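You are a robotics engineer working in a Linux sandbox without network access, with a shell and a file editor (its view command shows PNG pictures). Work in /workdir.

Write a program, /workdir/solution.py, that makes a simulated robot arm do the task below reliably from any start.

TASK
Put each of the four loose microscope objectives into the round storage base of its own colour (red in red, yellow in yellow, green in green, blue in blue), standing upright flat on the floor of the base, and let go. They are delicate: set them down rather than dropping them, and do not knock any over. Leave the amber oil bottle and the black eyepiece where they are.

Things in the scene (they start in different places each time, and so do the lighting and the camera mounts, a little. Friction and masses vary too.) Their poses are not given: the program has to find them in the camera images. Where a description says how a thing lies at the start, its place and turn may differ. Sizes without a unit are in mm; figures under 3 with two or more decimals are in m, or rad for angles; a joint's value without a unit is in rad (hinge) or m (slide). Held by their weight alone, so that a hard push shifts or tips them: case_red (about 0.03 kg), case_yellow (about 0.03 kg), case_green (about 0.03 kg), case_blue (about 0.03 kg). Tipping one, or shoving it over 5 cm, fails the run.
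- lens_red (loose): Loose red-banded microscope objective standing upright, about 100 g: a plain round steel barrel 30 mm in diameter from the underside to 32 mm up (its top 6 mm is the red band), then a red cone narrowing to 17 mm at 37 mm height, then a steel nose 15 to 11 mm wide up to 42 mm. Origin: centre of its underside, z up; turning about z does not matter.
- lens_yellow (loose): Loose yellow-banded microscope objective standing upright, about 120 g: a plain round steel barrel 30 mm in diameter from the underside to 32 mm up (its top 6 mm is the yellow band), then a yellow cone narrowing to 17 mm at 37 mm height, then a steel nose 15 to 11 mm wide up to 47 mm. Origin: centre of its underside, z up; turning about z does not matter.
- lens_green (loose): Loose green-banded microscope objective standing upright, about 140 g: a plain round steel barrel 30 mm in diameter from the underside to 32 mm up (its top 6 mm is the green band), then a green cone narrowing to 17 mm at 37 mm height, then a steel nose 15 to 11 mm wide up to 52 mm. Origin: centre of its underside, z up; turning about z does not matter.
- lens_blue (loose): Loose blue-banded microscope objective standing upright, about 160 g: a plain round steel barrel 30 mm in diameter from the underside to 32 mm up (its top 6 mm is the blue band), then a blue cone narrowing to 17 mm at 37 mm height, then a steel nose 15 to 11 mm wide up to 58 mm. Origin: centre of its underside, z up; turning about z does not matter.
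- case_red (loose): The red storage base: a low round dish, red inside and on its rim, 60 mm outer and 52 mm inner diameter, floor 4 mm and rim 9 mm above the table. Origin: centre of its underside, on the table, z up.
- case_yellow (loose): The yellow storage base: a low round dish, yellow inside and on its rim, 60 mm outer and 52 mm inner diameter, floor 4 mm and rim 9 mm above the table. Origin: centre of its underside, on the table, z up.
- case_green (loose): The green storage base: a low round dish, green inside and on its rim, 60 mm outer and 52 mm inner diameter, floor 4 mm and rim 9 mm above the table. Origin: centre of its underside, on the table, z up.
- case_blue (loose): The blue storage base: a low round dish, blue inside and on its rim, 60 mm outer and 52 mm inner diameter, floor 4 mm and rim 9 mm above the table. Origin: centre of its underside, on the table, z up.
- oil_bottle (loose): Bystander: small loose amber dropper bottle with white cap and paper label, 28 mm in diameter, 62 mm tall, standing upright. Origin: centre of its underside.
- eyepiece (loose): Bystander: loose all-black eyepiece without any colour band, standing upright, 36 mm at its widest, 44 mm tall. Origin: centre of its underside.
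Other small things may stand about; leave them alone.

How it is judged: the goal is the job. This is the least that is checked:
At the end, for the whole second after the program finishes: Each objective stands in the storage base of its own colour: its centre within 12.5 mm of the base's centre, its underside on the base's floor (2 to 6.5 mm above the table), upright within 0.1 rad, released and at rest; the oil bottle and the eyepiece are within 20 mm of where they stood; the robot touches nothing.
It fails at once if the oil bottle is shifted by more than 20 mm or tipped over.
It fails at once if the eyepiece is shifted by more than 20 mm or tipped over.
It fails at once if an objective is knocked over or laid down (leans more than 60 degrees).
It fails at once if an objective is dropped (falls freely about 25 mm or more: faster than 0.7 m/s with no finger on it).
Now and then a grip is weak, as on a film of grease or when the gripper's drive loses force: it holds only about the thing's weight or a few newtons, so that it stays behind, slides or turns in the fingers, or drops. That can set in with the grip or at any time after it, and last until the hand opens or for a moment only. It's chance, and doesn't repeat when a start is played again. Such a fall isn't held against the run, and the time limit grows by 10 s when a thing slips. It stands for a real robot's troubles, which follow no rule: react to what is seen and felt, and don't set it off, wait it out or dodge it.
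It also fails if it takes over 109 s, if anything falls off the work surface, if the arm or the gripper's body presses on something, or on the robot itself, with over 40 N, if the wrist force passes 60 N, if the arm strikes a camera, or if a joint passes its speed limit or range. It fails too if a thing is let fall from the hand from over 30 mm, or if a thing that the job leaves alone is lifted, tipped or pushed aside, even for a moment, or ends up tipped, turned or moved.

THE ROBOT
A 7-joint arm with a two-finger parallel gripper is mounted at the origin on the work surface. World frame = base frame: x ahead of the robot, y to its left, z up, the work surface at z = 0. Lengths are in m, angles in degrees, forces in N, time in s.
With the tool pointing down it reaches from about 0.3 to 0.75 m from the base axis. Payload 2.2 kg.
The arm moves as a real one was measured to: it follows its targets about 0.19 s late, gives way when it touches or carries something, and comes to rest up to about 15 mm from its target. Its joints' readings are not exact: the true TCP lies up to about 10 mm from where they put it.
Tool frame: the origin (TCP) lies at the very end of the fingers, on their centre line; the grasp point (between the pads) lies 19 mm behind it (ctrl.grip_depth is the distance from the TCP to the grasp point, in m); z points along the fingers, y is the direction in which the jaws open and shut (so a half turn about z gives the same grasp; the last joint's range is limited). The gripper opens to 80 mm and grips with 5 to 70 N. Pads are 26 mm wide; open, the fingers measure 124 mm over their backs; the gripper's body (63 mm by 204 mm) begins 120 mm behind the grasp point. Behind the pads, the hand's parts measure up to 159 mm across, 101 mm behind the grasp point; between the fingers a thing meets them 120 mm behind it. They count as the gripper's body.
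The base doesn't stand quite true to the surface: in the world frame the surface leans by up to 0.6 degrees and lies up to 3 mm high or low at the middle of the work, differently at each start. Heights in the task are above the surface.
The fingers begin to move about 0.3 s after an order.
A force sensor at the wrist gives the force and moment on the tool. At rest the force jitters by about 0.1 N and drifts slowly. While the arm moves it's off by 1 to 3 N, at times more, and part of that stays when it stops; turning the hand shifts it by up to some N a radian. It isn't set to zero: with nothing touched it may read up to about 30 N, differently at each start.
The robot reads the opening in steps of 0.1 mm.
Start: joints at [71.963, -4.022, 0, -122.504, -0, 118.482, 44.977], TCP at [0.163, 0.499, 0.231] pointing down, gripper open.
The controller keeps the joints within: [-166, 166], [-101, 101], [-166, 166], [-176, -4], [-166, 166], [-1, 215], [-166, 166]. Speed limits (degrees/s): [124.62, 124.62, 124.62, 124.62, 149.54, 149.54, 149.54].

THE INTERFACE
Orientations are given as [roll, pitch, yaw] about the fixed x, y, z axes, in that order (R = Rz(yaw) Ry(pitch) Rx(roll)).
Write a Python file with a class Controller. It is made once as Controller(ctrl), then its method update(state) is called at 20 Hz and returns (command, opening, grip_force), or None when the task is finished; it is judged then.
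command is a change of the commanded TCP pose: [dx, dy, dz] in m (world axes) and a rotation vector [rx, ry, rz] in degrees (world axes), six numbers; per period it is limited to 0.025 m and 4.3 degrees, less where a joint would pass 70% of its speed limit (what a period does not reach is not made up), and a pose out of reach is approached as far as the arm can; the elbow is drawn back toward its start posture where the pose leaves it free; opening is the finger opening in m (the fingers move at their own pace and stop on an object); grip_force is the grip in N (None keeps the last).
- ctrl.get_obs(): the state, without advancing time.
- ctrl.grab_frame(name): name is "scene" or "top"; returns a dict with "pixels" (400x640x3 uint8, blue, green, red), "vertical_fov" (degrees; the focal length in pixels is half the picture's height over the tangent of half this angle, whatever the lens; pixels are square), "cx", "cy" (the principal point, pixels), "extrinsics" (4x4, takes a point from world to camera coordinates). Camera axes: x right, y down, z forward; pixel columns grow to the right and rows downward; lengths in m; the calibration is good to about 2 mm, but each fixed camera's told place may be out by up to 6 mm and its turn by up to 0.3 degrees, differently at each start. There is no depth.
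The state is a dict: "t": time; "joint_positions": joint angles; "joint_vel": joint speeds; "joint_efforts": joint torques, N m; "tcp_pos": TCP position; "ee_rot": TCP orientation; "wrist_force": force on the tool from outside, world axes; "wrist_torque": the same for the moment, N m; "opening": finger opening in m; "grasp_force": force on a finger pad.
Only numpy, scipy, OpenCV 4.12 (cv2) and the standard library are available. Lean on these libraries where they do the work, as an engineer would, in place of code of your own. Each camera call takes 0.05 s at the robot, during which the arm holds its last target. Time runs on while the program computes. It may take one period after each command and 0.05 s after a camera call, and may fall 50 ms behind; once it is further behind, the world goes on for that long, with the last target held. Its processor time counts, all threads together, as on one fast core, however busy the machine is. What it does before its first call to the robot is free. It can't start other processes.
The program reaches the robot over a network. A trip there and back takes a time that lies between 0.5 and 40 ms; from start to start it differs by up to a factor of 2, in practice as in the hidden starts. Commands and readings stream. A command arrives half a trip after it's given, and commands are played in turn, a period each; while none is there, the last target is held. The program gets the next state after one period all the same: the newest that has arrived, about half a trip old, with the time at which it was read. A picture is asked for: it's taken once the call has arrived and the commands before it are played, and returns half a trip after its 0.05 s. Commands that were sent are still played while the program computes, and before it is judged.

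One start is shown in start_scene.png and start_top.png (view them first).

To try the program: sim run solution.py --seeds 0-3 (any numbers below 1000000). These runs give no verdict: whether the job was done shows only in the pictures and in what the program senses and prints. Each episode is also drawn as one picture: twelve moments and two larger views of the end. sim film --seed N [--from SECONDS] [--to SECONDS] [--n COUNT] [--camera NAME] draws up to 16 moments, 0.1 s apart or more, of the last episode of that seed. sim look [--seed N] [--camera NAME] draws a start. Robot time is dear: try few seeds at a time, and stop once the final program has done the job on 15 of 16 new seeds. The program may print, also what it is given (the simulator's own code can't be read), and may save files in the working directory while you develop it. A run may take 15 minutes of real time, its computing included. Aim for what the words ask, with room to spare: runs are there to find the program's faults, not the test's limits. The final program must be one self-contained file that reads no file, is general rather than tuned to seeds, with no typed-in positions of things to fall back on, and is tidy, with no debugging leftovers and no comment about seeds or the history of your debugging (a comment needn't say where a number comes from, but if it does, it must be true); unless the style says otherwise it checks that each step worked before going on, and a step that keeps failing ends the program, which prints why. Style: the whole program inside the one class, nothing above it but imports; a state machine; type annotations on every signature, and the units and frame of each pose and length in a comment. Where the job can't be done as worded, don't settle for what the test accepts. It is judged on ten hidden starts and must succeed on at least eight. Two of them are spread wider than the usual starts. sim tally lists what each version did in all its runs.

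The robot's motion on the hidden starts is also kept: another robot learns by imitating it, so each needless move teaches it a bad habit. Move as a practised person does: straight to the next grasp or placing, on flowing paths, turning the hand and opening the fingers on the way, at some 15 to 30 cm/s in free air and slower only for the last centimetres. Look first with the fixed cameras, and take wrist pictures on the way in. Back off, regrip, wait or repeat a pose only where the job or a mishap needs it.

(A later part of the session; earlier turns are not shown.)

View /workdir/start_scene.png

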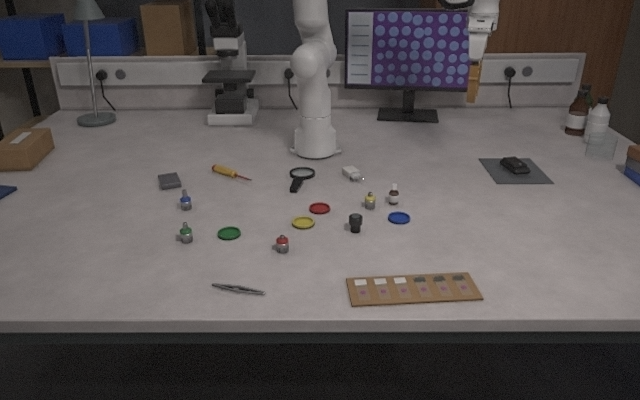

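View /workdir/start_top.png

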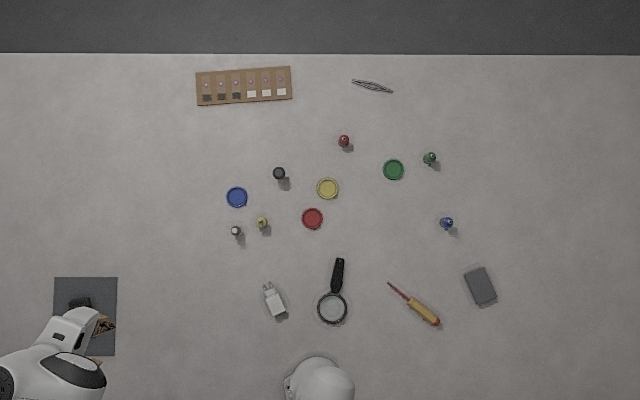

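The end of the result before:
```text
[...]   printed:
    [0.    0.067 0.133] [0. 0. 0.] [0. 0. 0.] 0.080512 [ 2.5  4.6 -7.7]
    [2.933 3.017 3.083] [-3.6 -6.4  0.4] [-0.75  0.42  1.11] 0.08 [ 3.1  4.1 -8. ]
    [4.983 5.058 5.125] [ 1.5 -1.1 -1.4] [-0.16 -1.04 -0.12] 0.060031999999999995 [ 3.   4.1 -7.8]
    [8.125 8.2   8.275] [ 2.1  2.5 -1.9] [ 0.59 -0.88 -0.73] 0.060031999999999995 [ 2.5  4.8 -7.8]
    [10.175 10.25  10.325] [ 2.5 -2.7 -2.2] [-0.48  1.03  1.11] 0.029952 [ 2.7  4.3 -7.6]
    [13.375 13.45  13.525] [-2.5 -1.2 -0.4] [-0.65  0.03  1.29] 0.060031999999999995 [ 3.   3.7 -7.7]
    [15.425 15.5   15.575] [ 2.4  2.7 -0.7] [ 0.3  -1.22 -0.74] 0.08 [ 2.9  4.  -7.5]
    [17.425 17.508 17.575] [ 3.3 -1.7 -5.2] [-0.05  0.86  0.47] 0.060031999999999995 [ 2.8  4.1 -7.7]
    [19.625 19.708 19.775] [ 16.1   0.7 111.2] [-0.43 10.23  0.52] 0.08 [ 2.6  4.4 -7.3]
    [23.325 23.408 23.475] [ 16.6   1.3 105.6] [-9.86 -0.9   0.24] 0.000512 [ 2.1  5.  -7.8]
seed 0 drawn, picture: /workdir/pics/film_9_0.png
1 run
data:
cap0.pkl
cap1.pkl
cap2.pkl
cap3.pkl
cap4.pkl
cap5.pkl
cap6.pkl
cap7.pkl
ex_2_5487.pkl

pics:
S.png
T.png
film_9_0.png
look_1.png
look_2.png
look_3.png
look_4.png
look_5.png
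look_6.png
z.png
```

```bash
cd /workdir; cat > v2.py <<'E'
import pickle,cv2,numpy as np,glob
from scipy.spatial.transform import Rotation as R
log,fr=pickle.load(open(glob.glob('data/ex_*')[0],'rb'))
def proj(f,P):
    c=P@f['extrinsics'][:3,:3].T+f['extrinsics'][:3,3]; F=200/np.tan(np.radians(f['vertical_fov'])/2)
    return c[...,:2]/c[...,2:]*F+[f['cx'],f['cy']]
for n in ('scene','top'):
  L=[]
  for s,f in fr:
    r=R.from_euler('xyz',s['ee_rot'],degrees=True)
    c=proj(f[n],s['tcp_pos']+r.apply([0,0,-.05])).astype(int)
    im=cv2.copyMakeBorder(f[n]['pixels'],50,50,50,50,0)[c[1]:c[1]+100,c[0]:c[0]+100]
    im=cv2.resize(im,None,fx=5,fy=5,interpolation=cv2.INTER_CUBIC)
    for sg in (-1,1):
        u=proj(f[n],s['tcp_pos']+r.apply([0,sg*s['opening']/2,0]))
        cv2.circle(im,tuple(((u-c+50+.5)*5).astype(int)),2,(0,0,255),-1)
    L.append(im)
  L+= [L[0]*0]*2
  cv2.imwrite(f'pics/f_{n}.png',np.vstack([np.hstack(L[i:i+4]) for i in (0,4,8)]))
import matplotlib
E
python3 v2.py
```

View /workdir/pics/f_scene.png

View /workdir/pics/f_top.png

View /workdir/pics/film_9_0.png

```text
Traceback (most recent call last):
  File "/workdir/v2.py", line 20, in <module>
    import matplotlib
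ModuleNotFoundError: No module named 'matplotlib'
```

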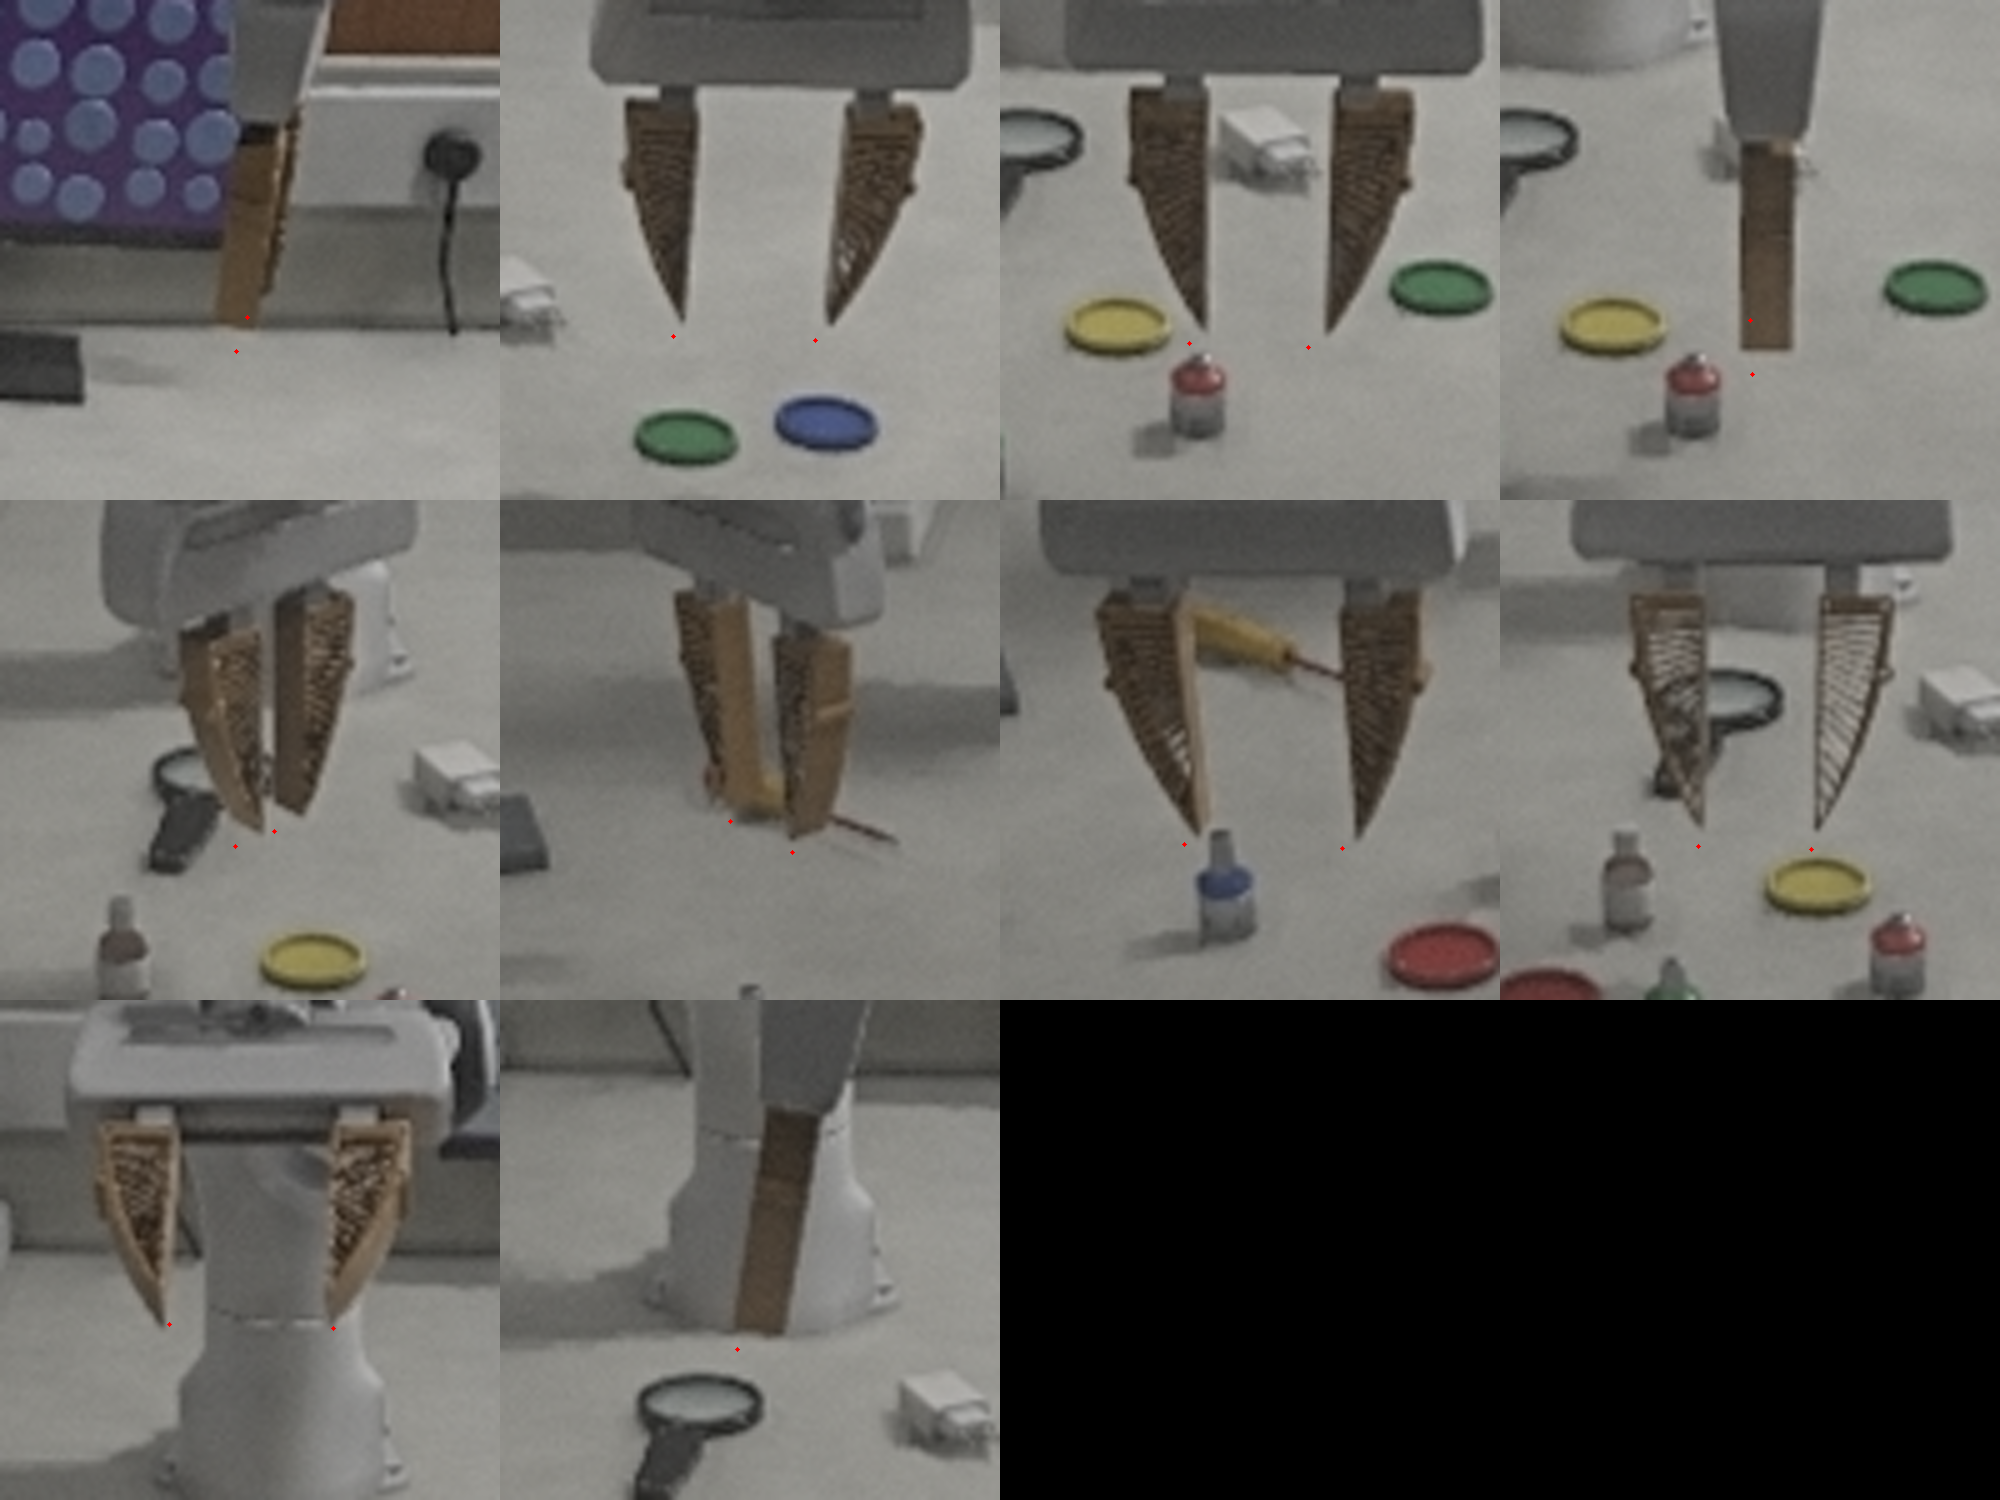

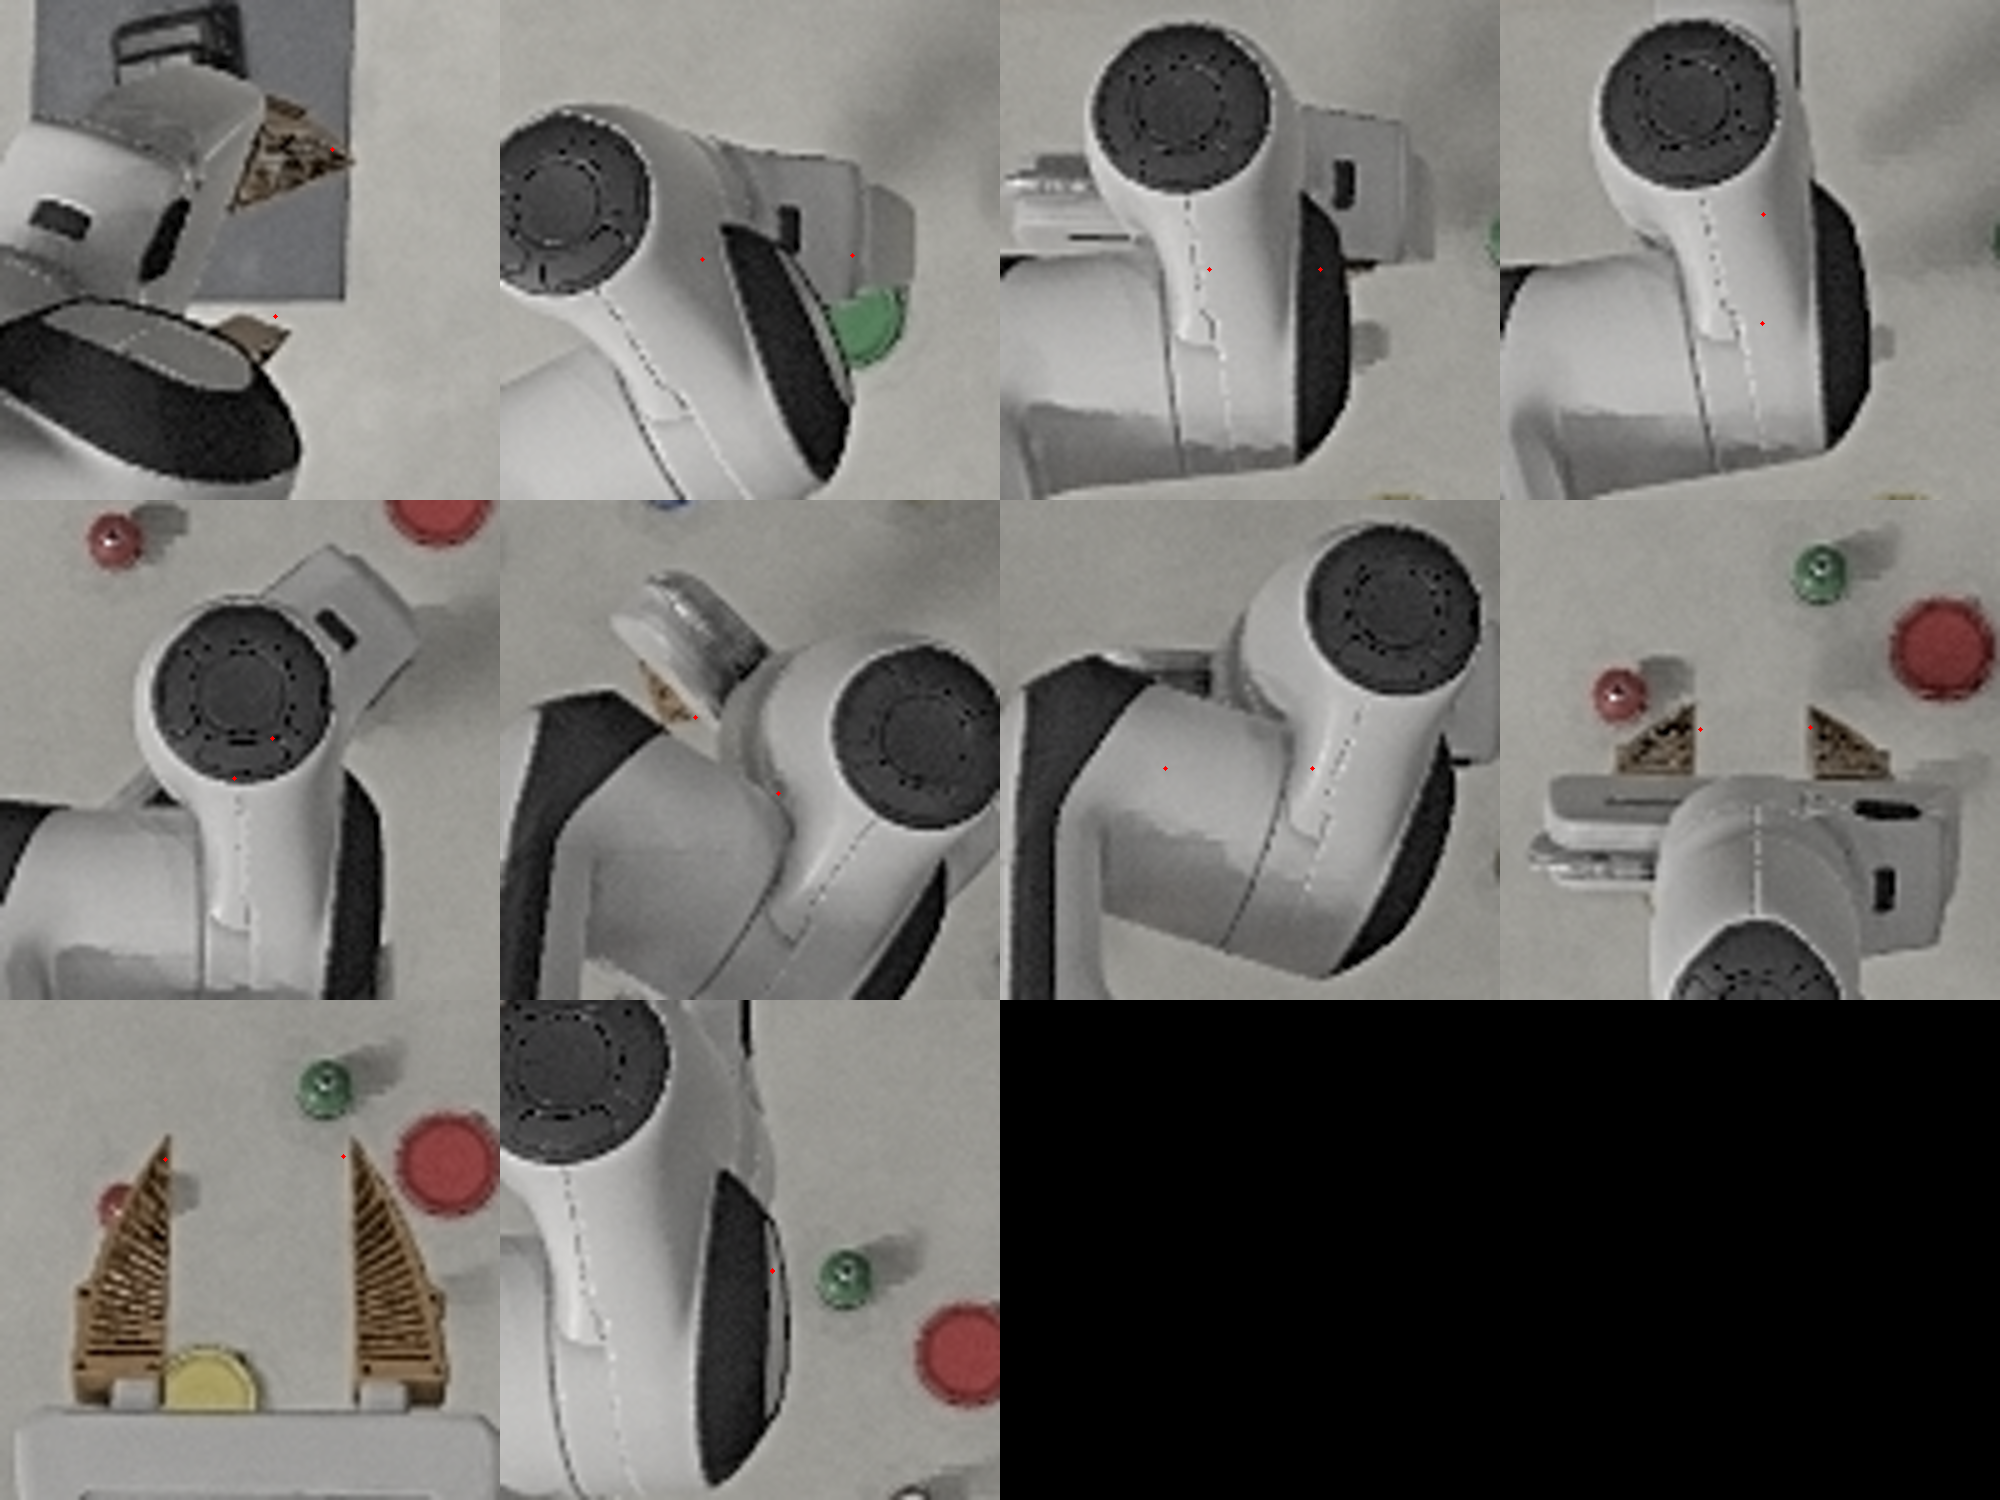

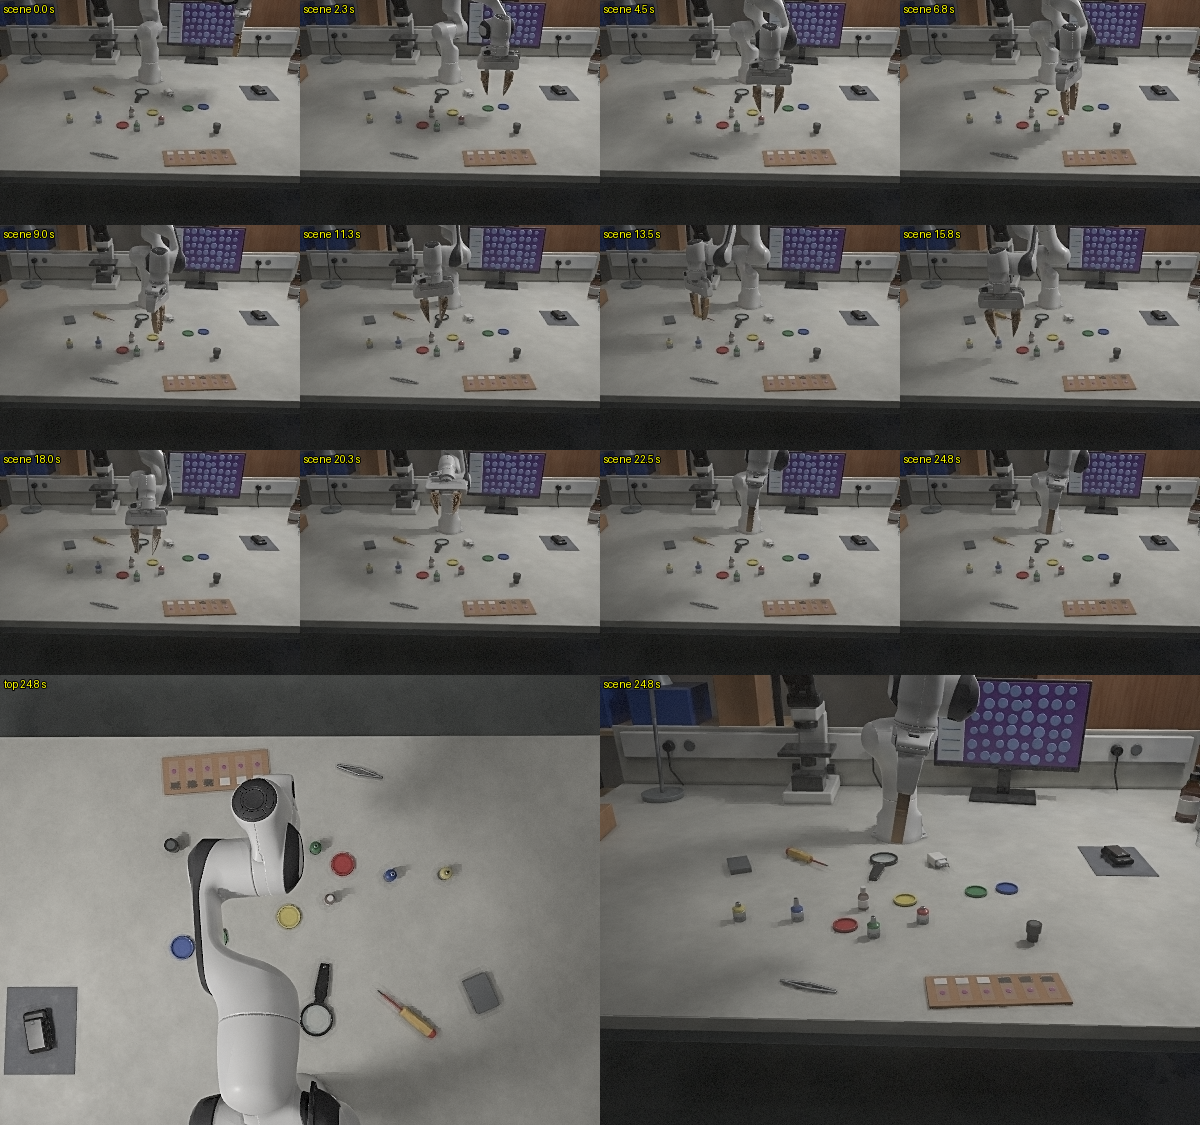

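```bash
cd /workdir; cat > k.py <<'E'
import pickle,cv2,numpy as np,glob
from scipy.spatial.transform import Rotation as R
np.set_printoptions(linewidth=200,suppress=True,precision=1)
log,fr=pickle.load(open(glob.glob('data/ex_*')[0],'rb'))
DH=[(0,.333,0),(0,0,-90),(0,.316,90),(.0825,0,90),(-.0825,.384,-90),(0,0,90),(.088,0,90)]
def fk(q):
    T=np.eye(4);L=[]
    for (a,d,al),t in zip(DH,q):
        al=np.radians(al);ca,sa,c,s=np.cos(al),np.sin(al),np.cos(t),np.sin(t)
        T=T@np.array([[c,-s,0,a],[s*ca,c*ca,-sa,-sa*d],[s*sa,c*sa,ca,ca*d],[0,0,0,1]]);L.append(T)
    return L
if __name__=='__main__':
  for s,f in fr:
    T=fk(np.radians(s['joint_positions']))[-1]
    print(T[:3,:3].T@(s['tcp_pos']-T[:3,3])*1000, R.from_matrix(T[:3,:3].T@R.from_euler('xyz',s['ee_rot'],degrees=True).as_matrix()).as_rotvec(degrees=True), s['joint_positions'])
  t=np.array([l[0]['t'] for l in log]);P=np.array([l[1] for l in log]);M=np.array([l[0]['tcp_pos'] for l in log])
  for lag in (.15,.19,.22,.25,.3):
    Pl=np.stack([np.interp(t-lag,t,P[:,i]) for i in range(3)],1);print(lag,np.sqrt(((M-Pl)[t<17]**2).mean())*1000)
  Pl=np.stack([np.interp(t-.2,t,P[:,i]) for i in range(3)],1)
  for i in range(0,200,2):
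    s=log[i][0];print(f"{t[i]:.3f}",P[i]*1000,(M-Pl)[i]*1000,s['joint_vel'],s['wrist_force'],round(s['opening']*1000,1),log[i][3])
E
python3 k.py
```

```text
[ -0.   -0.  312.3] [  0.  -0. -45.] [  71.9   -4.1    0.  -122.5   -0.   118.5   45. ]
[ -0.   -0.  312.3] [  0.  -0. -45.] [  41.3    4.2  -12.5 -133.6    0.7  137.    72.2]
[ -0.   -0.  312.3] [  0.  -0. -45.] [  18.5   22.4  -10.  -109.9    4.8  132.9   51.2]
[  0.   -0.  312.3] [  0.   0. -45.] [   4.8   22.4    4.7 -109.6   -1.9  132.8  -33.9]
[ -0.   -0.  312.3] [  0.   0. -45.] [   3.1   -2.6   -3.2 -144.5   -1.   140.8   -0.5]
[ -0.   -0.  312.3] [  0.  -0. -45.] [ -21.8    1.5   -9.  -139.3   -0.5  141.1   58.3]
[ -0.   -0.  312.3] [  0.  -0. -45.] [ -20.2   25.7    2.6 -104.1   -0.6  130.8   28.3]
[ -0.   -0.  312.3] [  0.  -0. -45.] [  -6.6    3.8    6.1 -150.3   -0.8  178.2   44.7]
[ -0.   -0.  312.3] [  0.  -0. -45.] [   0.4  -17.    -0.9 -167.8   -1.   215.5   44.8]
[  0.   -0.  312.3] [  0.   0. -45.] [  38.1   14.1  -36.7 -104.2   -1.7  116.1  -42.2]
0.15 11.009921183023774
0.19 8.161066167209958
0.22 6.306494147149144
0.25 5.01012388956094
0.3 5.291517056790881
0.000 [163.5 499.  231.6] [-0.5  0.5  0.2] [-0.2 -0.  -0.2 -0.   0.1  0.3  0. ] [ 2.5  4.6 -7.7] 80.5 0.08
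0.233 [167.6 495.5 229.7] [-0.8  0.7  0.4] [-0.2 -0.1 -0.1 -0.2 -0.  -0.1 -0.2] [ 2.5  4.6 -7.7] 80.5 0.08
0.333 [175.3 488.8 226.1] [-1.4  1.4  0.8] [-0.9 -0.  -0.1 -0.1  0.1  0.  -0.1] [ 2.   4.7 -7.5] 80.5 0.08
0.433 [186.3 479.2 221.1] [-2.2  3.   1.8] [-2.7 -0.1 -2.1 -1.1 -0.1 -0.1  1.1] [ 1.7  4.5 -6.8] 80.5 0.08
0.533 [200.  467.3 214.8] [-4.3  5.7  3.2] [-5.2  0.1 -4.6 -4.3 -0.1 -0.1  6.5] [ 1.5  5.9 -9.3] 80.1 0.08
0.633 [216.2 453.3 207.4] [-5.7  7.8  3.5] [-8.3 -0.3 -7.1 -8.3  0.   5.  10.2] [ 1.1  6.4 -8.2] 80.0 0.08
0.733 [234.2 437.6 199.1] [-6.  10.4  3. ] [-11.2  -1.6  -8.9 -13.   -0.1   9.6  13.4] [ 0.5  4.  -7.6] 80.0 0.08
0.833 [253.8 420.6 190.1] [-6.1 12.3  2.5] [-13.8  -3.  -10.4 -16.1  -0.3  12.   15.7] [ 0.   4.1 -7.5] 80.0 0.08
0.933 [274.4 402.6 180.6] [-6.4 13.5  2.3] [-15.6  -3.5 -11.6 -17.3  -0.1  13.5  17.5] [ 2.1  4.2 -9.7] 80.0 0.08
1.033 [295.7 384.1 170.8] [-6.8 14.   2.6] [-17.7  -3.  -12.2 -17.4  -0.3  14.5  19. ] [ 3.   6.2 -6.2] 80.0 0.08
1.133 [317.2 365.4 161. ] [-7.  13.9  3. ] [-19.1  -1.2 -12.6 -16.   -1.5  15.4  20. ] [ 3.6  5.9 -8.1] 80.0 0.08
1.233 [338.5 346.9 151.2] [-7.3 13.2  3.5] [-20.4   0.1 -13.  -14.6  -1.1  15.7  20.4] [ 2.9  5.6 -8. ] 80.0 0.08
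1.333 [359.2 328.9 141.7] [-8.3 11.7  4.8] [-21.1  -0.  -13.  -13.2  -0.7  14.9  20. ] [ 0.6  5.  -8.6] 80.0 0.08
1.433 [378.8 311.9 132.7] [-9.6 10.   6.8] [-21.3   3.2 -12.5  -9.3   0.2  14.2  19.3] [ 3.7  2.7 -8.6] 80.0 0.08
1.533 [396.8 296.2 124.4] [-10.4   8.3   8.4] [-20.6   7.6 -11.7  -4.9   0.1  13.8  18.7] [ 1.7  5.5 -8.6] 80.0 0.08
1.633 [412.9 282.2 117. ] [-10.6   6.6   9.2] [-20.   11.4 -10.1  -1.1   0.1  12.8  17.6] [ 3.5  4.3 -5.8] 80.0 0.08
1.733 [426.7 270.2 110.7] [-10.4   4.5   8.9] [-18.8  13.3  -8.7   0.2   0.   13.4  16.5] [ 4.9  5.6 -7.6] 80.0 0.08
1.833 [437.7 260.7 105.7] [-10.8   1.6   7.2] [-17.2  13.2  -6.6   0.5  -0.1  11.9  15.2] [ 3.3  4.5 -7.7] 80.0 0.08
1.933 [445.4 254.  102.1] [-11.1  -1.6   5.5] [-15.6  13.   -4.5   3.5   1.5   8.4  12.8] [ 4.9  3.9 -7.4] 80.0 0.08
2.033 [449.5 250.5 100.2] [-10.7  -3.7   4.3] [-13.4  12.3  -2.    5.7   3.5   5.3   9.6] [ 4.7  4.4 -7.8] 80.0 0.08
2.133 [450. 250. 100.] [-9.3 -5.2  3.4] [-10.8  10.   -0.1   6.2   3.    3.    6.9] [ 2.6  4.  -7.4] 80.0 0.08
2.233 [450. 250. 100.] [-6.9 -7.   2.3] [-6.4  7.  -0.   4.8  1.5  1.1  3.8] [ 3.   4.2 -7.7] 80.0 0.08
2.333 [450. 250. 100.] [-3.9 -9.   0.8] [-3.7  3.4  1.6  2.8  0.5 -0.   2.2] [ 3.5  4.6 -7.8] 80.0 0.08
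2.433 [450. 250. 100.] [-2.9 -9.   0.3] [-3.7  1.   4.5  1.4  0.1  0.   2.3] [ 3.1  4.1 -8.4] 80.0 0.08
2.533 [450. 250. 100.] [-3.1 -7.8  0.4] [-3.8 -0.1  5.   0.3  0.  -0.3  1.7] [ 2.   4.  -7.7] 80.0 0.08
2.633 [450. 250. 100.] [-3.4 -6.8  0.5] [-4.2  0.   4.9  0.2  0.1  0.1  1. ] [ 2.9  4.2 -7.9] 80.0 0.08
2.733 [450. 250. 100.] [-3.6 -6.3  0.5] [-4.6  0.   4.7  0.1 -0.  -0.1  0.3] [ 3.1  4.3 -8.2] 80.0 0.08
2.833 [450. 250. 100.] [-3.6 -6.3  0.4] [-4.5  0.1  4.3 -0.  -0.1  0.   0.4] [ 3.1  4.2 -7.9] 80.0 0.08
2.933 [451.  249.1  99.9] [-3.6 -6.4  0.4] [-4.6  0.1  4.3  0.1 -0.   0.   0.1] [ 3.1  4.1 -8. ] 80.0 0.06
3.183 [458.6 242.4  99.5] [-5.3 -4.8  0.5] [-1.4 -0.1  1.2  0.1 -0.1  0.3  0.1] [ 3.1  4.  -8.1] 80.0 0.06
3.283 [472.4 230.3  98.7] [-6.4 -3.9  0.6] [-3.   0.2  1.4  0.7  0.1  0.  -0. ] [ 2.9  4.3 -8. ] 80.0 0.06
3.383 [490.7 214.1  97.6] [-8.6 -1.8  1.4] [-7.3  2.6  0.   3.9  0.   0.  -0.7] [ 1.9  4.5 -8.4] 80.0 0.06
3.483 [512.1 195.2  96.3] [-13.9   2.9   2.7] [-15.3   6.8  -0.    9.1  -0.1   0.2 -13.1] [ 1.9  6.4 -8.3] 75.9 0.06
3.583 [535. 175.  95.] [-17.5   6.3   4. ] [-20.5  12.   -2.7  15.2   3.2  -0.  -23.8] [ 2.   4.8 -7.8] 66.7 0.06
3.683 [557.9 154.8  93.7] [-19.1   7.8   5.1] [-23.5  17.4  -5.3  21.    6.    0.1 -30.8] [ 2.5  4.  -7.1] 60.9 0.06
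3.783 [579.3 135.9  92.4] [-18.7   7.5   5.8] [-25.3  21.7  -4.8  26.3   7.3   0.1 -33.2] [ 3.   3.5 -5.9] 60.2 0.06
3.883 [597.6 119.7  91.3] [-17.4   6.2   6. ] [-25.6  24.6  -3.   30.8   7.6  -4.8 -31.7] [ 4.4  3.8 -8.1] 60.0 0.06
3.983 [611.4 107.6  90.5] [-16.6   4.3   5.7] [-24.7  25.4  -0.6  33.7   6.9  -8.9 -27.7] [ 1.7  4.1 -6.4] 60.0 0.06
4.083 [619.  100.9  90.1] [-14.9   1.9   5.2] [-20.9  24.3   0.1  32.9   5.4  -9.8 -22.5] [ 4.   1.9 -7.3] 60.0 0.06
4.183 [620. 100.  90.] [-11.9  -1.5   4.3] [-15.9  21.   -0.   28.2   3.4  -8.5 -16.1] [ 4.2  1.4 -7.5] 60.0 0.06
4.283 [620. 100.  90.] [-7.1 -5.6  2.9] [-11.3  15.2   2.3  19.7   0.9  -5.6  -8.3] [ 3.8  3.1 -7.5] 60.0 0.06
4.383 [620. 100.  90.] [-1.3 -9.1  0.9] [-6.4  8.3  4.8  9.7  0.  -2.  -1.6] [ 2.4  3.9 -8.1] 60.0 0.06
4.483 [620. 100.  90.] [ 1.1 -7.9 -0.7] [-3.1  3.2  5.1  3.5 -0.1 -0.7  0. ] [ 3.2  4.2 -8.3] 60.0 0.06
4.583 [620. 100.  90.] [ 1.4 -4.9 -1.3] [-2.5  0.3  4.5  1.1 -0.1 -0.3 -0. ] [ 3.2  4.1 -8. ] 60.0 0.06
4.683 [620. 100.  90.] [ 1.3 -2.6 -1.2] [-2.9  0.2  4.   0.8 -0.1  0.1  0.2] [ 2.4  3.5 -7.4] 60.0 0.06
4.783 [620. 100.  90.] [ 1.4 -1.5 -1.2] [-3.8 -0.   3.9  0.4 -0.1 -0.1  0.1] [ 2.7  4.  -7.9] 60.0 0.06
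4.883 [620. 100.  90.] [ 1.5 -1.3 -1.3] [-4.  -0.   3.7  0.3 -0.3 -0.1 -0. ] [ 2.9  3.9 -7.7] 60.0 0.06
4.983 [620. 100.  90.] [ 1.5 -1.1 -1.4] [-3.7  0.1  3.8  0.1 -0.   0.1  0.1] [ 3.   4.1 -7.8] 60.0 0.06
5.225 [620. 100.  90.] [ 1.5 -0.6 -1.6] [-1.3 -0.1  1.2 -0.  -0.1 -0.1 -0.1] [ 2.8  3.8 -7.8] 60.0 0.06
5.325 [620. 100.  90.] [ 1.5 -0.2 -1.6] [-2.1 -0.2  2.7  0.1 -0.   0.1 -0. ] [ 2.8  3.9 -8.1] 60.0 0.06
5.425 [620. 100.  90.] [ 1.4  0.9 -1.7] [-3.5  0.1  4.5 -0.  -0.5 -0.1 -7.9] [ 2.6  4.2 -8. ] 60.0 0.06
5.525 [620. 100.  90.] [ 1.3  1.7 -1.9] [ -5.    0.1   5.7   0.3  -2.3  -0.1 -16.1] [ 2.8  3.8 -7.2] 60.0 0.06
5.625 [620. 100.  90.] [ 1.3  2.  -2. ] [ -6.3  -0.1   6.8   0.2  -3.3  -0.1 -24.4] [ 2.4  4.4 -7.7] 60.0 0.06
5.725 [620. 100.  90.] [ 1.4  2.  -2.2] [ -7.5  -0.    7.6   0.3  -3.9   0.  -31.9] [ 3.8  3.3 -7. ] 60.0 0.06
5.825 [620. 100.  90.] [ 1.5  1.9 -2.3] [ -7.8  -0.2   8.4   0.2  -4.4  -0.1 -38.3] [ 3.2  3.5 -7.4] 60.0 0.06
5.925 [620. 100.  90.] [ 1.5  1.9 -2.4] [ -8.5   0.1   9.1   0.3  -4.6  -0.1 -43.9] [ 3.7  4.  -6.3] 60.0 0.06
6.025 [620. 100.  90.] [ 1.6  1.9 -2.5] [ -8.7   0.    9.1   0.2  -4.8   0.  -48.6] [ 2.8  4.9 -6.8] 60.0 0.06
6.125 [620. 100.  90.] [ 1.7  1.9 -2.6] [ -8.8  -0.2   9.6   0.2  -4.8  -0.1 -52.3] [ 2.6  4.9 -7.6] 60.0 0.06
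6.225 [620. 100.  90.] [ 1.7  2.  -2.7] [ -9.   -0.1   9.5   0.   -4.7   0.  -55. ] [ 2.   3.  -7.3] 60.0 0.06
6.325 [620. 100.  90.] [ 1.8  2.1 -2.7] [ -8.8  -0.    9.2   0.3  -4.7   0.1 -56.7] [ 1.6  3.8 -6.3] 60.0 0.06
6.425 [620. 100.  90.] [ 1.8  2.2 -2.7] [ -8.6   0.1   9.1   0.1  -4.5   0.1 -57.7] [ 1.5  4.3 -8.6] 60.0 0.06
6.525 [620. 100.  90.] [ 1.8  2.2 -2.7] [ -8.2   0.    8.5   0.   -4.3   0.1 -57.3] [ 1.7  3.3 -7.8] 60.0 0.06
6.625 [620. 100.  90.] [ 1.8  2.3 -2.6] [ -7.8   0.1   8.2  -0.   -4.    0.  -56.3] [ 2.1  4.6 -7.4] 60.0 0.06
6.725 [620. 100.  90.] [ 1.8  2.3 -2.5] [ -6.9  -0.2   7.5  -0.1  -3.7  -0.  -54.3] [ 3.2  4.5 -7.1] 60.0 0.06
6.825 [620. 100.  90.] [ 1.9  2.4 -2.4] [ -6.2   0.1   6.6  -0.1  -3.1   0.1 -51.2] [ 3.3  4.2 -7.6] 60.0 0.06
6.925 [620. 100.  90.] [ 1.9  2.4 -2.3] [ -5.6  -0.    5.8   0.1  -2.9  -0.  -47.1] [ 1.3  5.  -6.5] 60.0 0.06
7.025 [620. 100.  90.] [ 2.   2.5 -2.2] [ -4.5   0.1   4.8   0.2  -2.3   0.1 -42.2] [ 2.4  4.1 -7.6] 60.0 0.06
7.125 [620. 100.  90.] [ 2.1  2.5 -2. ] [ -3.4   0.    3.8  -0.2  -1.8  -0.1 -36.2] [ 1.8  5.2 -6.6] 60.0 0.06
7.225 [620. 100.  90.] [ 2.1  2.5 -2. ] [ -2.2   0.1   2.5  -0.   -1.   -0.  -29.1] [ 2.5  5.1 -7.8] 60.0 0.06
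7.325 [620. 100.  90.] [ 2.1  2.5 -1.9] [ -1.2   0.2   1.2   0.   -0.5  -0.1 -21.1] [ 2.9  4.8 -7.8] 60.0 0.06
7.425 [620. 100.  90.] [ 2.1  2.5 -1.9] [  0.1  -0.1   0.   -0.4   0.   -0.1 -12.3] [ 1.8  4.8 -7.7] 60.0 0.06
7.525 [620. 100.  90.] [ 2.1  2.5 -1.9] [-0.2  0.1  0.1  0.1 -0.1  0.2 -5.3] [ 2.5  4.8 -7.9] 60.0 0.06
7.625 [620. 100.  90.] [ 2.1  2.5 -1.9] [ 0.2  0.2 -0.1  0.3  0.1  0.  -2.4] [ 2.4  4.8 -8.2] 60.0 0.06
7.725 [620. 100.  90.] [ 2.1  2.5 -1.9] [ 0.1  0.1  0.1 -0.1  0.1  0.  -1.2] [ 2.3  4.9 -7.9] 60.0 0.06
7.825 [620. 100.  90.] [ 2.1  2.5 -1.9] [ 0.   0.   0.  -0.1  0.   0.1 -0.7] [ 2.6  4.9 -7.9] 60.0 0.06
7.925 [620. 100.  90.] [ 2.1  2.5 -1.9] [-0.1  0.  -0.  -0.   0.  -0.1 -0.5] [ 2.6  5.  -7.7] 60.0 0.06
8.025 [620. 100.  90.] [ 2.1  2.5 -1.9] [ 0.1 -0.1 -0.1  0.1  0.2  0.  -0.2] [ 2.6  4.7 -7.9] 60.0 0.06
8.125 [619.   99.4  90. ] [ 2.1  2.5 -1.9] [ 0.1  0.  -0.1  0.1  0.  -0.1 -0.2] [ 2.5  4.8 -7.8] 60.0 0.03
8.375 [611.4  94.9  90. ] [ 3.9  3.1 -1.9] [-0.2  0.  -0.1  0.1  0.2  0.1 -0. ] [ 2.5  4.6 -7.9] 60.0 0.03
8.475 [597.6  86.9  90. ] [ 5.5  3.4 -1.9] [-0.2  0.1 -1.   0.2 -0.1 -0.1  0. ] [ 2.1  4.9 -7.4] 60.0 0.03
8.575 [579.3  76.1  90. ] [10.3  3.7 -2.6] [ 0.2 -1.8 -4.3 -4.7 -0.1 -0.   9.4] [ 3.2  5.  -8.3] 60.0 0.03
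8.675 [557.9  63.5  90. ] [17.7  4.6 -5. ] [  0.3  -9.7  -6.8 -17.7   0.   -0.1  24. ] [ 3.8  4.2 -8.8] 55.9 0.03
8.775 [535.  50.  90.] [22.9  4.7 -7.4] [  0.2 -19.3  -9.1 -31.4   2.2   7.   33.9] [ 6.1  4.8 -8. ] 46.7 0.03
8.875 [512.1  36.5  90. ] [27.6  4.8 -8.6] [ -0.  -27.5 -10.7 -42.2   3.3  12.3  40.7] [ 2.3  4.9 -9.8] 36.9 0.03
8.975 [490.7  23.9  90. ] [30.3  4.4 -8.7] [ -0.1 -32.7 -12.  -47.8   2.2  13.5  44.4] [ 2.4  2.9 -5.6] 30.8 0.03
9.075 [472.4  13.1  90. ] [30.6  3.5 -8.2] [ -0.1 -35.  -12.3 -49.2   0.9  12.9  45.7] [ 2.1  3.2 -6.7] 30.1 0.03
9.175 [458.6   5.1  90. ] [28.6  2.7 -7.4] [ -1.7 -34.5 -10.4 -46.6  -0.   11.   43.4] [ 2.3  3.9 -8.2] 30.0 0.03
9.275 [451.    0.6  90. ] [24.7  2.  -6.7] [ -4.5 -31.6  -7.1 -41.   -0.2   8.9  37.2] [ 2.5  4.  -7. ] 30.0 0.03
9.375 [450.  -0.  90.] [19.3  0.8 -5.9] [ -5.6 -25.9  -4.1 -32.5   0.    6.3  27.6] [ 1.6  3.9 -7.2] 30.0 0.03
9.475 [450.  -0.  90.] [12.8 -0.8 -4.9] [ -4.3 -18.4  -1.3 -21.5   0.2   4.2  15.8] [ 1.8  3.  -6.9] 30.0 0.03
9.575 [450.  -0.  90.] [ 5.9 -2.6 -3.7] [ -1.3 -10.2   0.2 -10.5   0.    2.    7.4] [ 2.4  4.  -8. ] 30.0 0.03
9.675 [450.  -0.  90.] [ 2.9 -2.7 -2.6] [-0.1 -3.9 -0.1 -3.6  0.1  0.7  3.6] [ 2.6  4.  -7. ] 30.0 0.03
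9.775 [450.  -0.  90.] [ 2.4 -2.7 -2.2] [-0.  -0.3 -0.1 -0.5 -0.1  0.5  1.5] [ 2.6  4.2 -7.7] 30.0 0.03
9.875 [450.  -0.  90.] [ 2.5 -2.7 -2.2] [-0.1 -0.1  0.  -0.   0.1  0.2  0.5] [ 2.6  4.5 -7.7] 30.0 0.03
9.975 [450.  -0.  90.] [ 2.5 -2.7 -2.2] [ 0.  -0.   0.  -0.1 -0.  -0.   0.3] [ 2.5  4.2 -7.6] 30.0 0.03
10.075 [450.  -0.  90.] [ 2.5 -2.6 -2.2] [ 0.2 -0.   0.1  0.1  0.  -0.   0.1] [ 2.6  4.3 -7.5] 30.0 0.03
10.175 [450.   -0.4  90. ] [ 2.5 -2.7 -2.2] [ 0.1  0.   0.1  0.1 -0.1  0.  -0.1] [ 2.7  4.3 -7.6] 30.0 0.06
10.425 [449.6  -3.2  90. ] [ 2.6 -2.3 -2.1] [-0.1 -0.1  0.1  0.1  0.   0.   0.3] [ 2.8  4.2 -7.5] 30.0 0.06
10.525 [449.   -8.6  90. ] [ 2.7 -1.9 -2.1] [-0.9  0.   0.1 -0.1 -0.  -0.1  2.4] [ 2.7  4.4 -7.4] 30.0 0.06
10.625 [448.  -16.3  90. ] [ 2.8 -1.2 -2.2] [-2.7  0.2  0.1 -0.1 -0.  -0.   6.8] [ 3.3  4.3 -7.4] 30.0 0.06
```

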